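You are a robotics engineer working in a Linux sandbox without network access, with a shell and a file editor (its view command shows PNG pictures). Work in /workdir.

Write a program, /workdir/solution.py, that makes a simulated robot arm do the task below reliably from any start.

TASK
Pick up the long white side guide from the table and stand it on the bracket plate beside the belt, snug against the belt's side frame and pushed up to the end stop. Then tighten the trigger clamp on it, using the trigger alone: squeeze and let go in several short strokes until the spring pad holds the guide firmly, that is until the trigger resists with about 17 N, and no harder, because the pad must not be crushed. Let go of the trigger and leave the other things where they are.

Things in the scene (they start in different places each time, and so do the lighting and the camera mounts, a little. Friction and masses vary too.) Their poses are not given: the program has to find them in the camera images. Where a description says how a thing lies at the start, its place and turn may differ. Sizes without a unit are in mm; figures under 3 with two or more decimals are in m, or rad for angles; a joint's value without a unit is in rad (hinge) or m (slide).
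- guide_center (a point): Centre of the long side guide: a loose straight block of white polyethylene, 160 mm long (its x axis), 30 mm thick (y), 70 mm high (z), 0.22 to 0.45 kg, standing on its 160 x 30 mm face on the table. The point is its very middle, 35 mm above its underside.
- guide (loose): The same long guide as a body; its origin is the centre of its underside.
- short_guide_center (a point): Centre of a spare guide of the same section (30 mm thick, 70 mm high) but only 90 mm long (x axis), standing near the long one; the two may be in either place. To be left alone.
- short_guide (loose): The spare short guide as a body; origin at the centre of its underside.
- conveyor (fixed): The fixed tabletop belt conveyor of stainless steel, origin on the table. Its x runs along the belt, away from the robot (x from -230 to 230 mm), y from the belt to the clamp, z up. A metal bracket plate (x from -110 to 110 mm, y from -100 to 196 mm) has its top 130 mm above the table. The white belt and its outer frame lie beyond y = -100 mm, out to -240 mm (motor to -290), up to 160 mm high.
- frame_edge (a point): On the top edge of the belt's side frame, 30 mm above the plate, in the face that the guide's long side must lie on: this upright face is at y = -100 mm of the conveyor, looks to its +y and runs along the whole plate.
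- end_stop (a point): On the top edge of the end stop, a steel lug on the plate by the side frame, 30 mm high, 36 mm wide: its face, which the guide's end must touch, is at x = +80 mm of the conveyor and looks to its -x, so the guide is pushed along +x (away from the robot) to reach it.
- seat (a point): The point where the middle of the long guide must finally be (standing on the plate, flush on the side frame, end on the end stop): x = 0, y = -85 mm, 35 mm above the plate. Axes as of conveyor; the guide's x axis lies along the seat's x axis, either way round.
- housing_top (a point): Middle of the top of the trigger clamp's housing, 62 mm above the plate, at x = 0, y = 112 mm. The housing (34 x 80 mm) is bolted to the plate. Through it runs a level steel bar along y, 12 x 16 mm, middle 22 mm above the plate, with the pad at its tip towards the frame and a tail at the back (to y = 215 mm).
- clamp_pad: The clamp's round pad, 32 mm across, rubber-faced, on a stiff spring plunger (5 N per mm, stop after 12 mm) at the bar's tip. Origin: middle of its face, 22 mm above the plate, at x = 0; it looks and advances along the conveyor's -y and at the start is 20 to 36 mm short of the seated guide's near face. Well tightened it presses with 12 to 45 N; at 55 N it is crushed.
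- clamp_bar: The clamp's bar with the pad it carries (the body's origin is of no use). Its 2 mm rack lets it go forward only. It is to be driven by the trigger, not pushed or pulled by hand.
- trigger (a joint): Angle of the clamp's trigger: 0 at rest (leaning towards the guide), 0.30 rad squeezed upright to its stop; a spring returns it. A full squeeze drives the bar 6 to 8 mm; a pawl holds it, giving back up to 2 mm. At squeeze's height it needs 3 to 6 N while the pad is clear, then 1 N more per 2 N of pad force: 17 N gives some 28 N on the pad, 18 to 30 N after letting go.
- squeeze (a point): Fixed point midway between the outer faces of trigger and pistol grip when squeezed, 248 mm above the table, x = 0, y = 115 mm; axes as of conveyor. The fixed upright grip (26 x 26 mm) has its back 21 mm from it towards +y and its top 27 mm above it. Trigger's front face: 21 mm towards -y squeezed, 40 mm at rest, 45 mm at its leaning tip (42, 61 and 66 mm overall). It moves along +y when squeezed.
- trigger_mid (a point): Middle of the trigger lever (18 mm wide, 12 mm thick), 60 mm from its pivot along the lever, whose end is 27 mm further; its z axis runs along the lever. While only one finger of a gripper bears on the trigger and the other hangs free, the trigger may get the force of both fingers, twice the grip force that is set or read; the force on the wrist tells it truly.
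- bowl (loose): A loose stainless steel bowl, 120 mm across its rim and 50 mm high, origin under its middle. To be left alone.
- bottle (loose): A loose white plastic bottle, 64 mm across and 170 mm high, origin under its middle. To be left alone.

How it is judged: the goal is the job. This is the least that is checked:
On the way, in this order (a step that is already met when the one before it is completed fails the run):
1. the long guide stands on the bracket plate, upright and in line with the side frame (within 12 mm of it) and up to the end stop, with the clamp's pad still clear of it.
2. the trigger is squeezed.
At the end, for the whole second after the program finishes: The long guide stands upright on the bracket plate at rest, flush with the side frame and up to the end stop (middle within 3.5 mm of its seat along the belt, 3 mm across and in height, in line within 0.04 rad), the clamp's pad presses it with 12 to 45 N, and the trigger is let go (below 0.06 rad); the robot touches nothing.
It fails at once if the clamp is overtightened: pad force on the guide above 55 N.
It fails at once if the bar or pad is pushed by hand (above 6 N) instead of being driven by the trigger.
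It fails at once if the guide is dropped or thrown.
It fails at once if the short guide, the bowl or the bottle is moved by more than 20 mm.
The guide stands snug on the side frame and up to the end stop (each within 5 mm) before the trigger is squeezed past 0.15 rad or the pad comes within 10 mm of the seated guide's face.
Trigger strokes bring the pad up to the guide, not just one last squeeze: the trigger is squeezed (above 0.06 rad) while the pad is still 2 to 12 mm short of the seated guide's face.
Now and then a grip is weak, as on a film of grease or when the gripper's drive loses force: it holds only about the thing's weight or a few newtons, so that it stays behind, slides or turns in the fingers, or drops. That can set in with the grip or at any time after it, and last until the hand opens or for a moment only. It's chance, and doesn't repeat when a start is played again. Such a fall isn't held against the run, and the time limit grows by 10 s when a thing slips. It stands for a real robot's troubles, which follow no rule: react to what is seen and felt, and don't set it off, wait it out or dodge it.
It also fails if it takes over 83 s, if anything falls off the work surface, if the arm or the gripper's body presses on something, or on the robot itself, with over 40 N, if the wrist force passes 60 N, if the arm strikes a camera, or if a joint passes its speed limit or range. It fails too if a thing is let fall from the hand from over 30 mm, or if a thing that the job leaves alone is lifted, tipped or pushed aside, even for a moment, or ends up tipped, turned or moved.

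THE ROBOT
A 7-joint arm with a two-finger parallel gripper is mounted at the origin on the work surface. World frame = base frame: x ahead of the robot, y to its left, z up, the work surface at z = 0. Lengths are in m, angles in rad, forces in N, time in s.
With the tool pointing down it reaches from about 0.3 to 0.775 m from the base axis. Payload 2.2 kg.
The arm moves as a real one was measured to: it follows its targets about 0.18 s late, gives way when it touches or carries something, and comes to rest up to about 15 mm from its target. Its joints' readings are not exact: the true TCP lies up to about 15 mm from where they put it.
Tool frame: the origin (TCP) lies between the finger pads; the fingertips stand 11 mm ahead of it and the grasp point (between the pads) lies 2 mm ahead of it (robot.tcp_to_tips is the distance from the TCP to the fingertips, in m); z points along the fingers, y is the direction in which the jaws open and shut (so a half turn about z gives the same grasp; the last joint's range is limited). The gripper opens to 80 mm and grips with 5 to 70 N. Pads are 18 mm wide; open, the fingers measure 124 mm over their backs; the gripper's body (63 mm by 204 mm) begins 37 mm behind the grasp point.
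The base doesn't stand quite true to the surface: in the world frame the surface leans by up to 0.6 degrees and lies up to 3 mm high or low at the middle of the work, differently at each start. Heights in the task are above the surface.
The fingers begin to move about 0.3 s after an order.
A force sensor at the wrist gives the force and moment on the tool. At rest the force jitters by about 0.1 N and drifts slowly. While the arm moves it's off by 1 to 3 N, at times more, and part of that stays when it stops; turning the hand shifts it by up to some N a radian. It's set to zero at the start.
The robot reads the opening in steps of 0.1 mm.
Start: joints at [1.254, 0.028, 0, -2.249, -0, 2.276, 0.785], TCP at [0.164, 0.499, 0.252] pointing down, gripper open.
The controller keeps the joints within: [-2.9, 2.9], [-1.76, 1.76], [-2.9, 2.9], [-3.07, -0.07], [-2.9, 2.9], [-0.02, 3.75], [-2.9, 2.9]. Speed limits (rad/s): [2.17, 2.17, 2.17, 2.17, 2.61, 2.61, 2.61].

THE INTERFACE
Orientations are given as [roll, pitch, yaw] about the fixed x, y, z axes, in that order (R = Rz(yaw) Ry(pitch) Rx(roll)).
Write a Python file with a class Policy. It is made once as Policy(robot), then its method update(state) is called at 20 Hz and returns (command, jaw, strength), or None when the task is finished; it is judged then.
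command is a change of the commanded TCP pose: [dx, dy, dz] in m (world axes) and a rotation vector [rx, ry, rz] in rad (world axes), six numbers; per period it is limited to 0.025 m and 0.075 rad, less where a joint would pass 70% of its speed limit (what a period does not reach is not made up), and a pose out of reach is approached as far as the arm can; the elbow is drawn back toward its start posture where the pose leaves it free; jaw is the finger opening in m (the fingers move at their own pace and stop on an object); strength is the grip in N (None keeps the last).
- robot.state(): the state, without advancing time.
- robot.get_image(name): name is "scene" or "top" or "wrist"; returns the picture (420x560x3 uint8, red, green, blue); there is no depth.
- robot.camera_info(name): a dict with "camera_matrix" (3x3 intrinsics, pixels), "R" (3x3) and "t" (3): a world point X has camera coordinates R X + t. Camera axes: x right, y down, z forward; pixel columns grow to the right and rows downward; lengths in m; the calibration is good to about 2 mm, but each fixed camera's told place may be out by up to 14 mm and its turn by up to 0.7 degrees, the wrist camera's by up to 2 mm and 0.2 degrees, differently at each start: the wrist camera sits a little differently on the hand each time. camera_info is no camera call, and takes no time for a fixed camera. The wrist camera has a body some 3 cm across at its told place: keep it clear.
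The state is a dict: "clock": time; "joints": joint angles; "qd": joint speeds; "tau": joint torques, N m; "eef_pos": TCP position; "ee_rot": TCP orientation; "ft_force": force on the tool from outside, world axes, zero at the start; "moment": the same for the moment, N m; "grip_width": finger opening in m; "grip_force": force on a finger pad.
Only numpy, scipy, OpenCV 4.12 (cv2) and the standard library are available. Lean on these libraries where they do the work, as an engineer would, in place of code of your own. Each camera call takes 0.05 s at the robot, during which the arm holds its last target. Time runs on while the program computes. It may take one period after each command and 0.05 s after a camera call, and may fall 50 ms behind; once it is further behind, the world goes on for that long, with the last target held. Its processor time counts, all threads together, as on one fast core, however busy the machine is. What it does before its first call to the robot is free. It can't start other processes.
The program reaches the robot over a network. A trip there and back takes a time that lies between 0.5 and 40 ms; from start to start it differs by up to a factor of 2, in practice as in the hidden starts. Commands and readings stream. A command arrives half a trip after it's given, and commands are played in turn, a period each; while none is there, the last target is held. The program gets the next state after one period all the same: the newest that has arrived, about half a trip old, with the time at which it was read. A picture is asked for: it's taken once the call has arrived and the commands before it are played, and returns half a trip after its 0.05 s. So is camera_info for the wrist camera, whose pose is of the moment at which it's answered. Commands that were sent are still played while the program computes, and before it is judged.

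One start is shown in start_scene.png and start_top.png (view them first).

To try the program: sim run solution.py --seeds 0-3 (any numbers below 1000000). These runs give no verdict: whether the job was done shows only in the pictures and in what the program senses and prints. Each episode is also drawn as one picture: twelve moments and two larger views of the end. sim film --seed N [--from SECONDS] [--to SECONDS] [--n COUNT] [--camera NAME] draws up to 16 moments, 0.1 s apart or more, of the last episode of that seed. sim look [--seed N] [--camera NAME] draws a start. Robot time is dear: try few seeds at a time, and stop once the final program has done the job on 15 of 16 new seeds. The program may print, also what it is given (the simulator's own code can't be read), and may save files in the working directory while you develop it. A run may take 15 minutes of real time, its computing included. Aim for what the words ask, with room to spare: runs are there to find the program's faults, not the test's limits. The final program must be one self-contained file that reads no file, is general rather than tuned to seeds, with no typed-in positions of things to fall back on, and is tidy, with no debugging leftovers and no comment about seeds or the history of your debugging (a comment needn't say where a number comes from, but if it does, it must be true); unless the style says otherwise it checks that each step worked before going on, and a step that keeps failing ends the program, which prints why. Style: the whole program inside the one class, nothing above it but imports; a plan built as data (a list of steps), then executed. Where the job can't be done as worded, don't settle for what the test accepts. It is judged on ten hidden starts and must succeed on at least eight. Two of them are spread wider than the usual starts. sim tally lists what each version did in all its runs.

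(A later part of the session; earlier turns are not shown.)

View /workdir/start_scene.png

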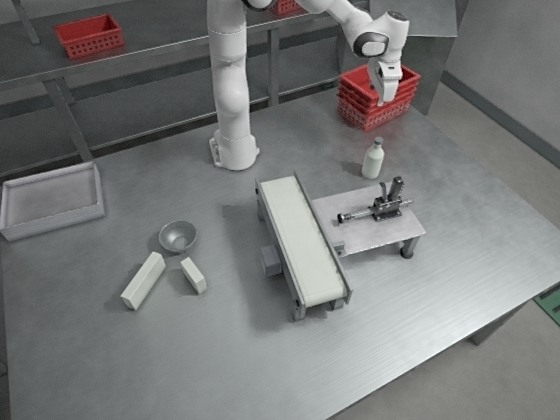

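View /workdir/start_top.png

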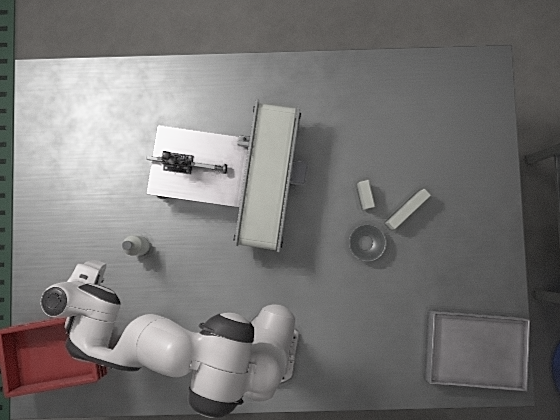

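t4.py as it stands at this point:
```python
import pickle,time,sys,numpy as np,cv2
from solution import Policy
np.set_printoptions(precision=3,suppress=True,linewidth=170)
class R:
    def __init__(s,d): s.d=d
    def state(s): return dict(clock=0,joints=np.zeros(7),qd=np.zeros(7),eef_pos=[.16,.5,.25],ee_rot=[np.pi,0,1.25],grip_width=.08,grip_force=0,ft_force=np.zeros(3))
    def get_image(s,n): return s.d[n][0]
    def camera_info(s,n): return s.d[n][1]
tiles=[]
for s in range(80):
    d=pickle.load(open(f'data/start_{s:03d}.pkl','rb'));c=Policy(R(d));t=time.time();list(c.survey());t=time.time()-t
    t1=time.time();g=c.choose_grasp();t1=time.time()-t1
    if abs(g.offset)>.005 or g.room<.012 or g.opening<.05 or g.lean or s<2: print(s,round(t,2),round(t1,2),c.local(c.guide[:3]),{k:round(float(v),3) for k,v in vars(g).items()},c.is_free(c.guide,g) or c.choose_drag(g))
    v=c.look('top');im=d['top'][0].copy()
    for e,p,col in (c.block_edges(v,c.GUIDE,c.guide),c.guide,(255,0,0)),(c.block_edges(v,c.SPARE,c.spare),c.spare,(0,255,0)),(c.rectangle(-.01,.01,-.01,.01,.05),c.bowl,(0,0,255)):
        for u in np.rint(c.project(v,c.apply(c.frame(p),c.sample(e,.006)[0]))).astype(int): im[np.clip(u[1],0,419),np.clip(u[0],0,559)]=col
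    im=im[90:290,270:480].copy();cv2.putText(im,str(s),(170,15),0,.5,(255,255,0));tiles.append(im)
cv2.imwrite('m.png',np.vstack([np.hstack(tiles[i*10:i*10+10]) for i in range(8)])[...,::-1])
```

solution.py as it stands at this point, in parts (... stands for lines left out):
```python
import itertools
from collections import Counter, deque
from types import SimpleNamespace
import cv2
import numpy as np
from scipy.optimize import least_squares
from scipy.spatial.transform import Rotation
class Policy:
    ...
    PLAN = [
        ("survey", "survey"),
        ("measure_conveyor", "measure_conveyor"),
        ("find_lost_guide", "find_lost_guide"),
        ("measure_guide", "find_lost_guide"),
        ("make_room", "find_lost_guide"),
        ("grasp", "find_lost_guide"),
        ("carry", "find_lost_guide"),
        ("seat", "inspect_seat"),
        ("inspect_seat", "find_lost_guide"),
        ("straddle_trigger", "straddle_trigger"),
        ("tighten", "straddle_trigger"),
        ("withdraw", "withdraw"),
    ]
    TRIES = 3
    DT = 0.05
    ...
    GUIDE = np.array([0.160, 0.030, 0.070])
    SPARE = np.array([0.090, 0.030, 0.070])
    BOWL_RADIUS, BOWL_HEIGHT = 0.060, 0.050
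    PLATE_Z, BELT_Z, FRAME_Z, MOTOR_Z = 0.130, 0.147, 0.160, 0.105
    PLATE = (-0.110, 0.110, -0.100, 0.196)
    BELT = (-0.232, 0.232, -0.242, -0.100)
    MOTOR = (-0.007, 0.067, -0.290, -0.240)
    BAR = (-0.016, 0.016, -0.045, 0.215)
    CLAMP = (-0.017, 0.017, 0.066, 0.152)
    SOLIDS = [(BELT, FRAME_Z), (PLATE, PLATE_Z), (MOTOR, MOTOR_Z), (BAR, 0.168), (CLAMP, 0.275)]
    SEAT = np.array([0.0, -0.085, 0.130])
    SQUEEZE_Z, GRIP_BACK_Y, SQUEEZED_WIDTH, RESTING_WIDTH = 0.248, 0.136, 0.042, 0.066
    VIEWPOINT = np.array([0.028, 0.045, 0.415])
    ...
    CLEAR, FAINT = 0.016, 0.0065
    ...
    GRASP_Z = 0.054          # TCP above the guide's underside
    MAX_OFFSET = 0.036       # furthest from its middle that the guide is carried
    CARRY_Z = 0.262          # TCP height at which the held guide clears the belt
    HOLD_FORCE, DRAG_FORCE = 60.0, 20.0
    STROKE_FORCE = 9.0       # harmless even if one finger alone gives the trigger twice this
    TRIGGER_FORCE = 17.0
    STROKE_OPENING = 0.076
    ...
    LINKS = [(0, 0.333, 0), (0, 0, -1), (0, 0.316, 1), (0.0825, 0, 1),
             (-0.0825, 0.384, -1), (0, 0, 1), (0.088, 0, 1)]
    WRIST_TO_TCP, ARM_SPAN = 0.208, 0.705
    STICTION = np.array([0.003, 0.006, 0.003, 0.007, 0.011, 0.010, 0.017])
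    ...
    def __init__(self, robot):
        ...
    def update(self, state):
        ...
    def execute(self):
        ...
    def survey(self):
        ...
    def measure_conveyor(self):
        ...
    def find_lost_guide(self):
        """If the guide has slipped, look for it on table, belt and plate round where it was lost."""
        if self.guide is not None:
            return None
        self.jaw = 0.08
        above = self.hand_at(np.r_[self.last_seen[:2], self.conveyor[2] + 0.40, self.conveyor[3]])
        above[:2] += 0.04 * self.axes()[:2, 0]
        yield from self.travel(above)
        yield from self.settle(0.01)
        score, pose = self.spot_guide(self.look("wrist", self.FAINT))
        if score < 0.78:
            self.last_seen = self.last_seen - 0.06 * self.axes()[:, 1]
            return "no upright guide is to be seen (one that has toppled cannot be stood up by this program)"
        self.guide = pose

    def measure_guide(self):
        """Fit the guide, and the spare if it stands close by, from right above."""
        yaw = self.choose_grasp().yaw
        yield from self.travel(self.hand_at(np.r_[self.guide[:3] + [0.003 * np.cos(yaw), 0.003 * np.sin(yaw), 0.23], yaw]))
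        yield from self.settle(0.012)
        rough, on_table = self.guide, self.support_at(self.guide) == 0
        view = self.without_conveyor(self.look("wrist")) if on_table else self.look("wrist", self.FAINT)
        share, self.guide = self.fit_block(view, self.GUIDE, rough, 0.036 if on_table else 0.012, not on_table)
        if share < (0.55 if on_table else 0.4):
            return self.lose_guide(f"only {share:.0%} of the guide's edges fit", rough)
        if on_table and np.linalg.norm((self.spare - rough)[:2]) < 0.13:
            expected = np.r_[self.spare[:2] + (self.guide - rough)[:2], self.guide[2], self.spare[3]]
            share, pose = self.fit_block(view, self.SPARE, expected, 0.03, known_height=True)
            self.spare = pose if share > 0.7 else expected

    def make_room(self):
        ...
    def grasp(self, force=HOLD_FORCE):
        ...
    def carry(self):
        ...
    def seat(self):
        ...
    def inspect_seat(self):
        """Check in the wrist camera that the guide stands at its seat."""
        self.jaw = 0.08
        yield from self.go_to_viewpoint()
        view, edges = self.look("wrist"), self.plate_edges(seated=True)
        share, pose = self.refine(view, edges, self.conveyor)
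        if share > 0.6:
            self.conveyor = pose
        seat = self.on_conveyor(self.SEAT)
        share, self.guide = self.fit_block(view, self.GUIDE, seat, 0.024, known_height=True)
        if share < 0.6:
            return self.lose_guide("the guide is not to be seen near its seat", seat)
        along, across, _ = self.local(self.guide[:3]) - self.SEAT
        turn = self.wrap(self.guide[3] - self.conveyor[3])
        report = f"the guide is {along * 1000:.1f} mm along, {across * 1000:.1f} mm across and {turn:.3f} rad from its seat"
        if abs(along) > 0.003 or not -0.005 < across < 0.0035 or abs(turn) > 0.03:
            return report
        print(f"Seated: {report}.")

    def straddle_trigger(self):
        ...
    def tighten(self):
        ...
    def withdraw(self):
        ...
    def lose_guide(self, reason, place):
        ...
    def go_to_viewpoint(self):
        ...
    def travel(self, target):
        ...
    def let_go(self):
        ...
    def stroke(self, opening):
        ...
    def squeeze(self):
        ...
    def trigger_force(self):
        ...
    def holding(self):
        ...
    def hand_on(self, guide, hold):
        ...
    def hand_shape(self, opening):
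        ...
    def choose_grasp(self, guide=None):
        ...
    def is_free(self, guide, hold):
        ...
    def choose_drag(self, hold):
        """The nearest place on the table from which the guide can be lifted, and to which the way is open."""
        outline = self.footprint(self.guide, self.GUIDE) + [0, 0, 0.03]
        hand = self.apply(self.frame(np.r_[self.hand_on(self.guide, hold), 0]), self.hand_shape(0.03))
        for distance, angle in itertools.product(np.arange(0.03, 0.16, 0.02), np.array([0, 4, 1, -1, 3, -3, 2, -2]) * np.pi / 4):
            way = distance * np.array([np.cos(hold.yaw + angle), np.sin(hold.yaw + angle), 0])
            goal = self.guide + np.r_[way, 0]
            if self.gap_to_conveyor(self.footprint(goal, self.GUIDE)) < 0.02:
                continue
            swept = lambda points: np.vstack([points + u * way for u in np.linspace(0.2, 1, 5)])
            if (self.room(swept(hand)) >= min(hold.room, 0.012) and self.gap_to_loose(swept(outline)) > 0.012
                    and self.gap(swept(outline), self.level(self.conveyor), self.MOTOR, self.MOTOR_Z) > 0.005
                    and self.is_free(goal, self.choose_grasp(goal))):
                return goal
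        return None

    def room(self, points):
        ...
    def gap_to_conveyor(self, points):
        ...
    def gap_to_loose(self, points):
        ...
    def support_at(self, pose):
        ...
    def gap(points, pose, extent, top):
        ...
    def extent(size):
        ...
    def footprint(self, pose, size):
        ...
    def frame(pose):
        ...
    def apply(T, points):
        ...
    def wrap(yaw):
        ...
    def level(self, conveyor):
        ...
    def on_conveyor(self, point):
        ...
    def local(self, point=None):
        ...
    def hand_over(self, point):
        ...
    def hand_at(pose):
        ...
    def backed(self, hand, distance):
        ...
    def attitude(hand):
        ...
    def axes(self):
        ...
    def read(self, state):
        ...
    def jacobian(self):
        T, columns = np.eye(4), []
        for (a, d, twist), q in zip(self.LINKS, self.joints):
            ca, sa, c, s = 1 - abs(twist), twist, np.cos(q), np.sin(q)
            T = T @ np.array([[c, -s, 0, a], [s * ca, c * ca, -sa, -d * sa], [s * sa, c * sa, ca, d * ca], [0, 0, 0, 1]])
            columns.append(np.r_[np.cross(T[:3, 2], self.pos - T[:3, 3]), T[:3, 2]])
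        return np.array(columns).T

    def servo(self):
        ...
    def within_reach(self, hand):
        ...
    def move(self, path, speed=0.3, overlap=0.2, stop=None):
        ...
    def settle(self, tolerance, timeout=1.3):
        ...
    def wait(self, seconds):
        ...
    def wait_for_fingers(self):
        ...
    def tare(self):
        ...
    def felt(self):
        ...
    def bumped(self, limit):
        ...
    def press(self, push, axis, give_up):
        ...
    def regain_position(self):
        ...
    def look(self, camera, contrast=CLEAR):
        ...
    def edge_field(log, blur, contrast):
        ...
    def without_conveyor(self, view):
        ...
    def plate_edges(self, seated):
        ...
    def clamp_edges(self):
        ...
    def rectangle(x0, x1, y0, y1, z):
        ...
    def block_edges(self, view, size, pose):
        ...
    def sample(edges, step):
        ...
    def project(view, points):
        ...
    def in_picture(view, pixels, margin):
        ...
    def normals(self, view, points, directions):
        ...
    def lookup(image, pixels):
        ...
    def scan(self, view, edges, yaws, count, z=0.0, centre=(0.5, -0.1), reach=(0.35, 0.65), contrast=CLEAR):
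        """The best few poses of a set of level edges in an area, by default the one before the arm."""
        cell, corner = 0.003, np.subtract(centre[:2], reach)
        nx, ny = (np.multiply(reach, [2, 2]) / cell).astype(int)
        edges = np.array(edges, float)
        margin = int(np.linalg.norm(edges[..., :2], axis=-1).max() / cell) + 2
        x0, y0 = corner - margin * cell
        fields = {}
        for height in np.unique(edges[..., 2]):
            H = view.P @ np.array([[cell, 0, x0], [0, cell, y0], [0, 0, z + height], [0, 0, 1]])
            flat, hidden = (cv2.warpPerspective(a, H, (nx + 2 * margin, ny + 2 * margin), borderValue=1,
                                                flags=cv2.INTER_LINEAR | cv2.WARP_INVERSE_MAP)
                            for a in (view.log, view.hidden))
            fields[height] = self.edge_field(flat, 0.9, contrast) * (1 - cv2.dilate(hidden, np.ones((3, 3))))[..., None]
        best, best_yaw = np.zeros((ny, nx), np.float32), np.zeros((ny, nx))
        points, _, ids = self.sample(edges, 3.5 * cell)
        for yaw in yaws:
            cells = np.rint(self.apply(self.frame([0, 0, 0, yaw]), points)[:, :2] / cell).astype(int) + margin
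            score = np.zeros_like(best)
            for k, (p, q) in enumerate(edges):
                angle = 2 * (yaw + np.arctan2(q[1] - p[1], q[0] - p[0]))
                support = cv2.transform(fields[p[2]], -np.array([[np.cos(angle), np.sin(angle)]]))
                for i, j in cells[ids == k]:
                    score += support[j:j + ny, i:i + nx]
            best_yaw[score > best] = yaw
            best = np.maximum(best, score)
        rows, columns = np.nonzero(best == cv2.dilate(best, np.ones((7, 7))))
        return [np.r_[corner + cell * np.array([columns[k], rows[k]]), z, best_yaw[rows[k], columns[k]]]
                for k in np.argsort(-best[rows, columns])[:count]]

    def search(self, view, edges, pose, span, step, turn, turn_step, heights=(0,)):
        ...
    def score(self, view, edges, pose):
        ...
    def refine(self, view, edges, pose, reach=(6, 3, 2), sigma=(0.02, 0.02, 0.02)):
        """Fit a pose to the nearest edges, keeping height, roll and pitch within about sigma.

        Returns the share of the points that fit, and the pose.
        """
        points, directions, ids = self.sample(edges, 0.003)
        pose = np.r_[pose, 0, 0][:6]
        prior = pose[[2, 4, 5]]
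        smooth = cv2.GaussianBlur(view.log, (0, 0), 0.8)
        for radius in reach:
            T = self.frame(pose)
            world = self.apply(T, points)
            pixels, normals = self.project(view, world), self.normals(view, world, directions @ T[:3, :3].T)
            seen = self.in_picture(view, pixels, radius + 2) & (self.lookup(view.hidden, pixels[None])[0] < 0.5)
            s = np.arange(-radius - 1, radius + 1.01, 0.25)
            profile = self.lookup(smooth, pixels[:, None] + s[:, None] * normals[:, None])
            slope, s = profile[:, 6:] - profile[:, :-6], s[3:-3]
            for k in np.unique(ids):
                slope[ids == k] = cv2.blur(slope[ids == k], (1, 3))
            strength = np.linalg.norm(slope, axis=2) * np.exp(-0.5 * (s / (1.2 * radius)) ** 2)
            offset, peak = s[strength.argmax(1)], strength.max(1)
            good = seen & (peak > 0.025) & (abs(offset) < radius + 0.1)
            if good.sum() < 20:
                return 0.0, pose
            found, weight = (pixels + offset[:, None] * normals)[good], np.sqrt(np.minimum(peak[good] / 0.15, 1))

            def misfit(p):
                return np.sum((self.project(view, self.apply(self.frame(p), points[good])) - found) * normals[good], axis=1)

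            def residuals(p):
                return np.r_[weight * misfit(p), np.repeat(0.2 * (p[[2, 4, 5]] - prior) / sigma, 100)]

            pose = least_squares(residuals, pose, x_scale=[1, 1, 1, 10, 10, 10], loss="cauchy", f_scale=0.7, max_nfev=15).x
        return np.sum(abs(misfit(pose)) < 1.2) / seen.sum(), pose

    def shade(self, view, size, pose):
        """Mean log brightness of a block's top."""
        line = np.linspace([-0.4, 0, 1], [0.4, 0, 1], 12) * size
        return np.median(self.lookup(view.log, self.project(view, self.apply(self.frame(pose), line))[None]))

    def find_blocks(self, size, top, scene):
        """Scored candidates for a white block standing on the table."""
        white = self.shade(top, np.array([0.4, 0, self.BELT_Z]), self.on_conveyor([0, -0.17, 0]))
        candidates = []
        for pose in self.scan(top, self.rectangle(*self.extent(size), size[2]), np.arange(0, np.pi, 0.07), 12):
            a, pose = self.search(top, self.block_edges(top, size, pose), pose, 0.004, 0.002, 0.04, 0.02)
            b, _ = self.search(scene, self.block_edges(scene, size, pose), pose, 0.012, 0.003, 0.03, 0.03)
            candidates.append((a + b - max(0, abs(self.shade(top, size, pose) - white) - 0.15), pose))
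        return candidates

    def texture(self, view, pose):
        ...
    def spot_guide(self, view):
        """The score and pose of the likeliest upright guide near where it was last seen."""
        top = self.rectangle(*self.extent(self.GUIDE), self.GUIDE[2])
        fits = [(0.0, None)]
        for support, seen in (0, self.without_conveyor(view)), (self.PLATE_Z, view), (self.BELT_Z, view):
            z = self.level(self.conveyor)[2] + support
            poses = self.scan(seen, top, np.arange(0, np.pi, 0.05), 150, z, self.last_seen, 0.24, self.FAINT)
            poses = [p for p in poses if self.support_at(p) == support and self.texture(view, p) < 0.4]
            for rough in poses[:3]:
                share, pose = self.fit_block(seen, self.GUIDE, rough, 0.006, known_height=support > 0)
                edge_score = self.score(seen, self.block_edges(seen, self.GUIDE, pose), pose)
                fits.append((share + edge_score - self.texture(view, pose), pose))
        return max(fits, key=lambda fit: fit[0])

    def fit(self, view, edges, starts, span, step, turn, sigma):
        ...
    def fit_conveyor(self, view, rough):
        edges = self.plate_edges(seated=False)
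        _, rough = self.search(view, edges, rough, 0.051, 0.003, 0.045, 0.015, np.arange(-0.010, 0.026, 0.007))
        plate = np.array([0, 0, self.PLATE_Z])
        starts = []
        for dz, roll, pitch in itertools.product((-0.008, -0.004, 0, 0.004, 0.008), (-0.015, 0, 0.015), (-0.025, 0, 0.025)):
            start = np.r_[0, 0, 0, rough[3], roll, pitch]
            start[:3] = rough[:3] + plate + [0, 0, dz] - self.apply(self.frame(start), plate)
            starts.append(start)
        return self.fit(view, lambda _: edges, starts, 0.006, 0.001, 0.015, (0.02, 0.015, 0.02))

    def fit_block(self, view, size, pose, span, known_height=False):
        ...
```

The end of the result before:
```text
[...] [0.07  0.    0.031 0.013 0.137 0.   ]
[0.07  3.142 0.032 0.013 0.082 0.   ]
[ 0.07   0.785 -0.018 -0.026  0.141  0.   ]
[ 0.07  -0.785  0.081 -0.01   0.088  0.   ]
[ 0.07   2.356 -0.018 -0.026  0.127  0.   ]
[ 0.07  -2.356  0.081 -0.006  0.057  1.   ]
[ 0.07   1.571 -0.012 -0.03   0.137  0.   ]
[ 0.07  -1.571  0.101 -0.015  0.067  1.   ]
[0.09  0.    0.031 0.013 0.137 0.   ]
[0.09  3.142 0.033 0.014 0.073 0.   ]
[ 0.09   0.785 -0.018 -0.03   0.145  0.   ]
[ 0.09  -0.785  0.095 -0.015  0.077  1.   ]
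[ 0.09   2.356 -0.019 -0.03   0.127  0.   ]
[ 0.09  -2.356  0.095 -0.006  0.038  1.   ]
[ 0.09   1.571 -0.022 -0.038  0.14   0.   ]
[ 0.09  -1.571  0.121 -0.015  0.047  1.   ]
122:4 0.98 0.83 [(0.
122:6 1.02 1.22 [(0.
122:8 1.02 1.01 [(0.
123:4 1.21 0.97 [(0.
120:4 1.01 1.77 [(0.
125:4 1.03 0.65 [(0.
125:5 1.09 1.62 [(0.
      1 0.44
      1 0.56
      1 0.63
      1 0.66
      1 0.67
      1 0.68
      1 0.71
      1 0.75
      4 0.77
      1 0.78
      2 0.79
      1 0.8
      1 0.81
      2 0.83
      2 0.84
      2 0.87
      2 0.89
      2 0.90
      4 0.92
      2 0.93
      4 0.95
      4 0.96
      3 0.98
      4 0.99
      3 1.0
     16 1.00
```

```bash
cd /workdir && cat > edit8.py <<'E'
s=open('solution.py').read()
def rep(a,b):
    global s
    assert s.count(a)==1,a
    s=s.replace(a,b)
rep('''                fits.append((share + edge_score - self.texture(view, pose), pose))''',
'''                allowance = 0.55 if support == self.BELT_Z else 0      # white on white shows few edges
                fits.append((share + edge_score - self.texture(view, pose) + allowance, pose))''')
rep('if score < 0.78:','if score < 1.35:')
rep('''        for distance, angle in itertools.product(np.arange(0.03, 0.16, 0.02), np.array([0, 4, 1, -1, 3, -3, 2, -2]) * np.pi / 4):
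''','''        angles = np.array([0, 4, 1, -1, 3, -3, 2, -2]) * np.pi / 4
        for margin, distance, angle in itertools.product((0.012, 0.004), np.arange(0.03, 0.16, 0.02), angles):
''')
rep('min(hold.room, 0.012) and','min(hold.room, margin) and')
rep('''        yield from self.travel(self.hand_at(np.r_[self.guide[:3] + [0.003 * np.cos(yaw), 0.003 * np.sin(yaw), 0.23], yaw]))
''','''        above = self.guide[:3] + [0.003 * np.cos(yaw), 0.003 * np.sin(yaw), 0.23]
        yield from self.travel(np.r_[above, yaw, 0])
''')
rep('''        report = f"the guide is {along * 1000:.1f} mm along, {across * 1000:.1f} mm across and {turn:.3f} rad from its seat"
''','''        report = f"the guide is {along * 1000:.1f} mm along, {across * 1000:.1f} mm across, {turn:.3f} rad off its seat"
''')
rep('''            T = T @ np.array([[c, -s, 0, a], [s * ca, c * ca, -sa, -d * sa], [s * sa, c * sa, ca, d * ca], [0, 0, 0, 1]])
''','''            T = T @ np.array([[c, -s, 0, a], [s * ca, c * ca, -sa, -d * sa],
                              [s * sa, c * sa, ca, d * ca], [0, 0, 0, 1]])
''')
rep('''            pose = least_squares(residuals, pose, x_scale=[1, 1, 1, 10, 10, 10], loss="cauchy", f_scale=0.7, max_nfev=15).x
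''','''            pose = least_squares(residuals, pose, x_scale=[1, 1, 1, 10, 10, 10],
                                 loss="cauchy", f_scale=0.7, max_nfev=15).x
''')
rep('''                return np.sum((self.project(view, self.apply(self.frame(p), points[good])) - found) * normals[good], axis=1)
''','''                placed = self.project(view, self.apply(self.frame(p), points[good]))
                return np.sum((placed - found) * normals[good], axis=1)
''')
rep('''        for dz, roll, pitch in itertools.product((-0.008, -0.004, 0, 0.004, 0.008), (-0.015, 0, 0.015), (-0.025, 0, 0.025)):
''','''        for dz, roll, pitch in itertools.product(np.arange(-2, 3) * 0.004, (-0.015, 0, 0.015), (-0.025, 0, 0.025)):
''')
rep('''            fields[height] = self.edge_field(flat, 0.9, contrast) * (1 - cv2.dilate(hidden, np.ones((3, 3))))[..., None]
''','''            visible = 1 - cv2.dilate(hidden, np.ones((3, 3)))
            fields[height] = self.edge_field(flat, 0.9, contrast) * visible[..., None]
''')
rep('"""Mean log brightness of a block\'s top."""','"""Typical log brightness of a block\'s top."""')
open('solution.py','w').write(s)
E
python3 edit8.py; awk 'length>120{print FILENAME": "FNR}' solution.py; python3 -m pyflakes solution.py 2>&1 | head; for n in $(grep -oP '(?<=def )\w+' solution.py) $(grep -oP '\b[A-Z_]{4,}\b' solution.py | sort -u); do c=$(grep -cw $n solution.py); [ $c -lt 2 ] && echo unused $n; done; OMP_NUM_THREADS=1 python3 t4.py
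```

View /workdir/m.png

```text
unused __init__
unused update
unused WARP_INVERSE_MAP
0 1.94 0.1 [ 0.118 -0.256  0.   ] {'cost': 0.209, 'yaw': -1.702, 'offset': 0.066, 'lean': 0.0, 'opening': 0.05, 'room': 0.01} [ 0.642 -0.318  0.     1.44 ]
1 1.9 0.0 [-0.266 -0.698  0.   ] {'cost': 0.006, 'yaw': 1.0, 'offset': 0.0, 'lean': 0.0, 'opening': 0.05, 'room': 0.069} True
11 1.7 0.03 [-0.026 -0.367  0.   ] {'cost': 0.172, 'yaw': -0.582, 'offset': 0.0, 'lean': 0.35, 'opening': 0.059, 'room': 0.017} [ 0.422 -0.266  0.     2.56 ]
31 1.79 0.01 [-0.038 -0.533  0.   ] {'cost': 0.034, 'yaw': 1.45, 'offset': -0.022, 'lean': 0.0, 'opening': 0.05, 'room': 0.019} True
57 1.79 0.0 [-0.127 -0.416  0.   ] {'cost': 0.021, 'yaw': -0.942, 'offset': -0.011, 'lean': 0.0, 'opening': 0.05, 'room': 0.015} True
60 1.86 0.04 [-0.025 -0.35   0.   ] {'cost': 0.185, 'yaw': 0.0, 'offset': 0.0, 'lean': 0.35, 'opening': 0.059, 'room': 0.013} [ 0.609 -0.377  0.     0.   ]
73 1.76 0.1 [-0.129 -0.316  0.   ] {'cost': 0.258, 'yaw': 0.63, 'offset': -0.055, 'lean': 0.5, 'opening': 0.062, 'room': 0.016} [ 0.454 -0.282  0.     0.63 ]
75 1.8 0.01 [-0.125 -0.559  0.   ] {'cost': 0.055, 'yaw': -0.062, 'offset': 0.0, 'lean': 0.0, 'opening': 0.042, 'room': 0.008} True
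```

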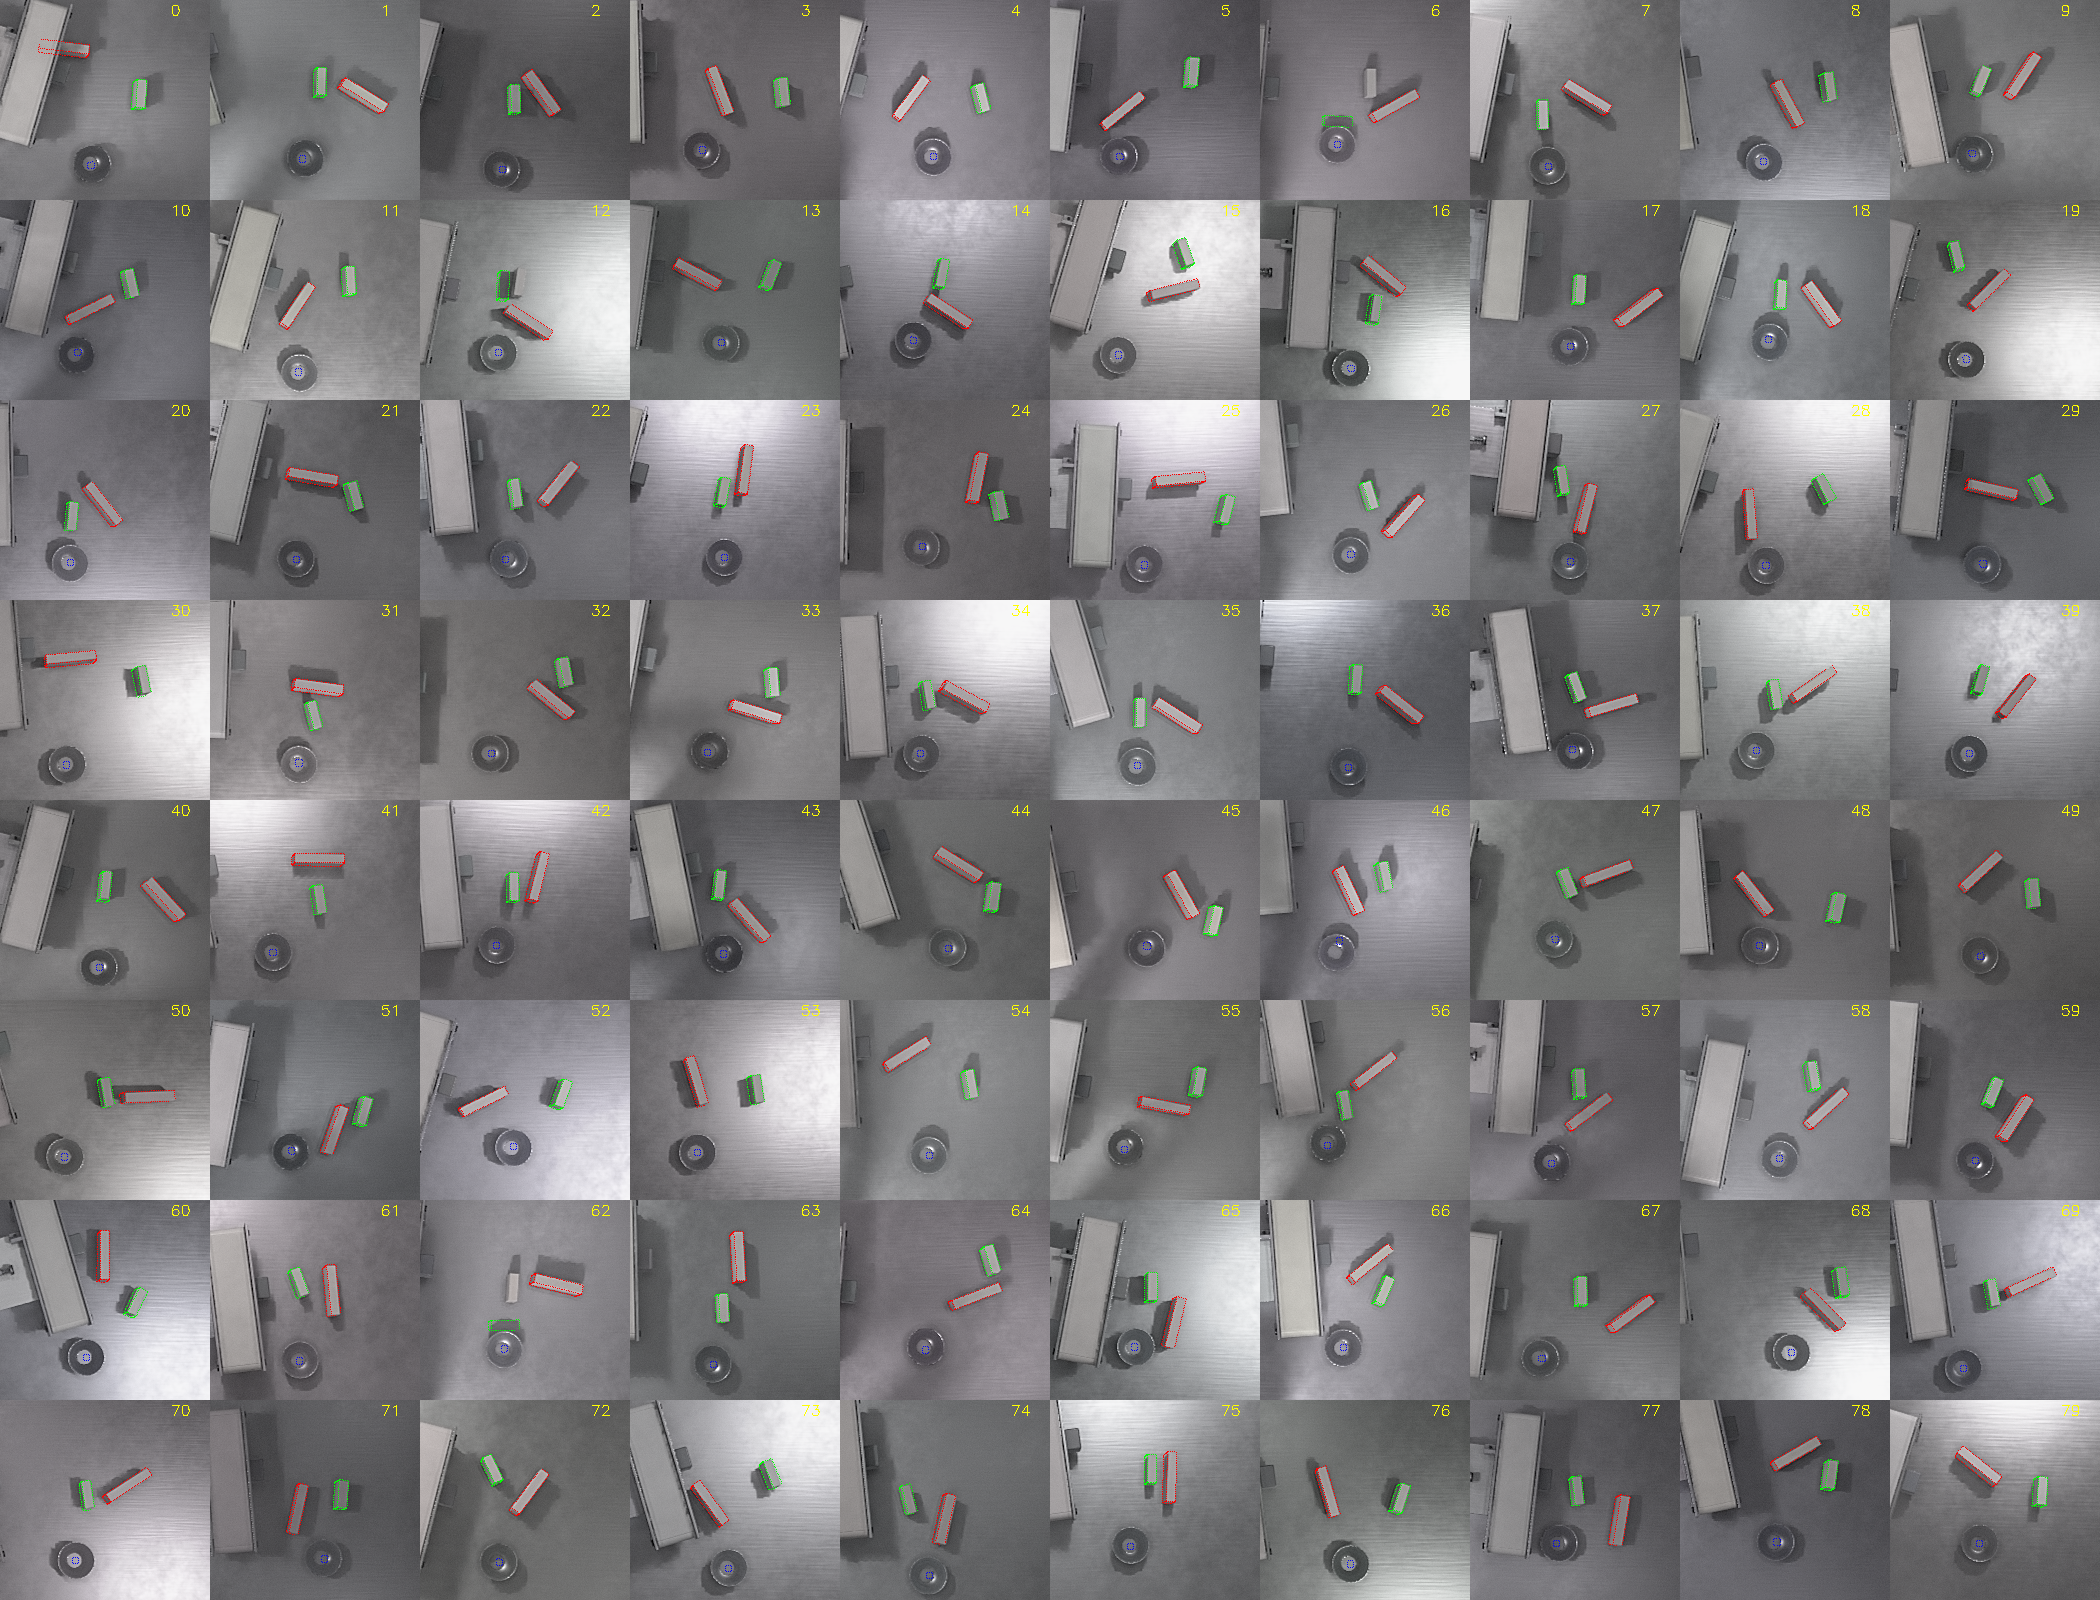

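```bash
cd /workdir && cat > t12.py <<'E'
exec(open('t4.py').read().split('tiles=[]')[0])
for s in 6,12,62,14,18,2:
    d=pickle.load(open(f'data/start_{s:03d}.pkl','rb'));c=Policy(R(d));fb=c.find_blocks
    def spy(size,top,scene):
        r=fb(size,top,scene)
        if size[0]<.1:
            white = c.shade(top, np.array([0.4, 0, c.BELT_Z]), c.on_conveyor([0, -0.17, 0]))
            for a,p in sorted(r,key=lambda x:-x[0])[:5]: print('  ',round(a,2),p,round(np.linalg.norm(c.footprint(p,size)[:,:2]-c.bowl[:2],axis=1).min(),3),round(c.shade(top,size,p)-white,2))
        return r
    c.find_blocks=spy;print(s);list(c.survey());print('  ->',c.spare)
E
OMP_NUM_THREADS=1 python3 t12.py
```

```text
6
   0.85 [ 0.42  -0.281  0.     1.54 ] 0.06 -0.15
   0.82 [ 0.546 -0.387  0.    -0.04 ] 0.182 0.24
   0.66 [0.346 0.454 0.    1.79 ] 0.686 0.06
   0.53 [ 0.491 -0.495  0.     2.06 ] 0.215 0.24
   0.45 [ 0.451 -0.43   0.     2.08 ] 0.139 0.26
  -> [ 0.42  -0.281  0.     1.54 ]
12
   0.9 [ 0.432 -0.332  0.     1.   ] 0.123 0.08
   0.61 [ 0.396 -0.384  0.     0.94 ] 0.125 0.09
   0.49 [ 0.532 -0.277  0.    -0.04 ] 0.173 -0.48
   0.14 [ 0.303 -0.196  0.     0.02 ] 0.047 -0.63
   0.13 [ 0.534 -0.297  0.     3.03 ] 0.177 -0.65
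  -> [ 0.532 -0.277  0.    -0.04 ]
62
   0.76 [ 0.365 -0.296  0.     1.58 ] 0.062 -0.17
   0.76 [ 0.485 -0.329  0.     3.1  ] 0.154 0.26
   0.64 [ 0.503 -0.437  0.     1.29 ] 0.234 0.24
   0.61 [ 0.546 -0.333  0.     2.94 ] 0.216 -0.17
   0.55 [ 0.583 -0.34   0.     2.97 ] 0.254 -0.15
  -> [ 0.365 -0.296  0.     1.58 ]
14
   1.13 [ 0.552 -0.336  0.     2.98 ] 0.189 0.05
   0.84 [ 0.451 -0.33   0.     1.02 ] 0.128 0.03
   0.76 [ 0.52  -0.329  0.     2.82 ] 0.158 0.04
   0.54 [ 0.411 -0.392  0.     1.02 ] 0.132 0.02
   0.31 [ 0.433 -0.356  0.     0.96 ] 0.128 0.02
  -> [ 0.552 -0.336  0.     2.98 ]
18
   1.26 [ 0.486 -0.311  0.     3.12 ] 0.105 0.17
   0.88 [ 0.484 -0.424  0.     0.63 ] 0.192 0.15
   0.85 [ 0.432 -0.464  0.     0.63 ] 0.194 0.17
   0.44 [0.337 0.475 0.    1.93 ] 0.701 0.05
   0.42 [ 0.457 -0.445  0.     0.65 ] 0.193 0.16
  -> [ 0.486 -0.311  0.     3.12 ]
2
   1.47 [ 0.503 -0.325  0.     0.04 ] 0.187 -0.08
   0.92 [ 0.554 -0.394  0.     0.66 ] 0.268 -0.09
   0.74 [ 0.496 -0.436  0.     0.6  ] 0.242 -0.09
   0.3 [ 0.517 -0.421  0.     0.6  ] 0.249 -0.09
   0.05 [ 0.239 -0.35   0.     2.42 ] 0.056 -0.58
  -> [ 0.503 -0.325  0.     0.04 ]
```

```bash
cd /workdir && python3 - <<'E'
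s=open('solution.py').read()
a='''            candidates.append((a + b - max(0, abs(self.shade(top, size, pose) - white) - 0.15), pose))
'''
assert a in s
s=s.replace(a,'''            darker = white - self.shade(top, size, pose)
            candidates.append((a + b - max(0, darker - 0.15, -darker - 0.3), pose))
''')
open('solution.py','w').write(s)
E
OMP_NUM_THREADS=1 python3 t4.py | cut -c1-120
```

View /workdir/m.png

```text
0 1.81 0.1 [ 0.118 -0.256  0.   ] {'cost': 0.209, 'yaw': -1.702, 'offset': 0.066, 'lean': 0.0, 'opening': 0.05, 'room': 
1 1.88 0.0 [-0.266 -0.698  0.   ] {'cost': 0.006, 'yaw': 1.0, 'offset': 0.0, 'lean': 0.0, 'opening': 0.05, 'room': 0.069
11 1.94 0.04 [-0.026 -0.367  0.   ] {'cost': 0.172, 'yaw': -0.582, 'offset': 0.0, 'lean': 0.35, 'opening': 0.059, 'room'
31 1.81 0.01 [-0.038 -0.533  0.   ] {'cost': 0.034, 'yaw': 1.45, 'offset': -0.022, 'lean': 0.0, 'opening': 0.05, 'room':
57 1.86 0.0 [-0.127 -0.416  0.   ] {'cost': 0.021, 'yaw': -0.942, 'offset': -0.011, 'lean': 0.0, 'opening': 0.05, 'room'
60 1.88 0.04 [-0.025 -0.35   0.   ] {'cost': 0.185, 'yaw': 0.0, 'offset': 0.0, 'lean': 0.35, 'opening': 0.059, 'room': 0
73 1.45 0.08 [-0.129 -0.316  0.   ] {'cost': 0.258, 'yaw': 0.63, 'offset': -0.055, 'lean': 0.5, 'opening': 0.062, 'room'
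75 1.5 0.01 [-0.125 -0.559  0.   ] {'cost': 0.055, 'yaw': -0.062, 'offset': 0.0, 'lean': 0.0, 'opening': 0.042, 'room':
```

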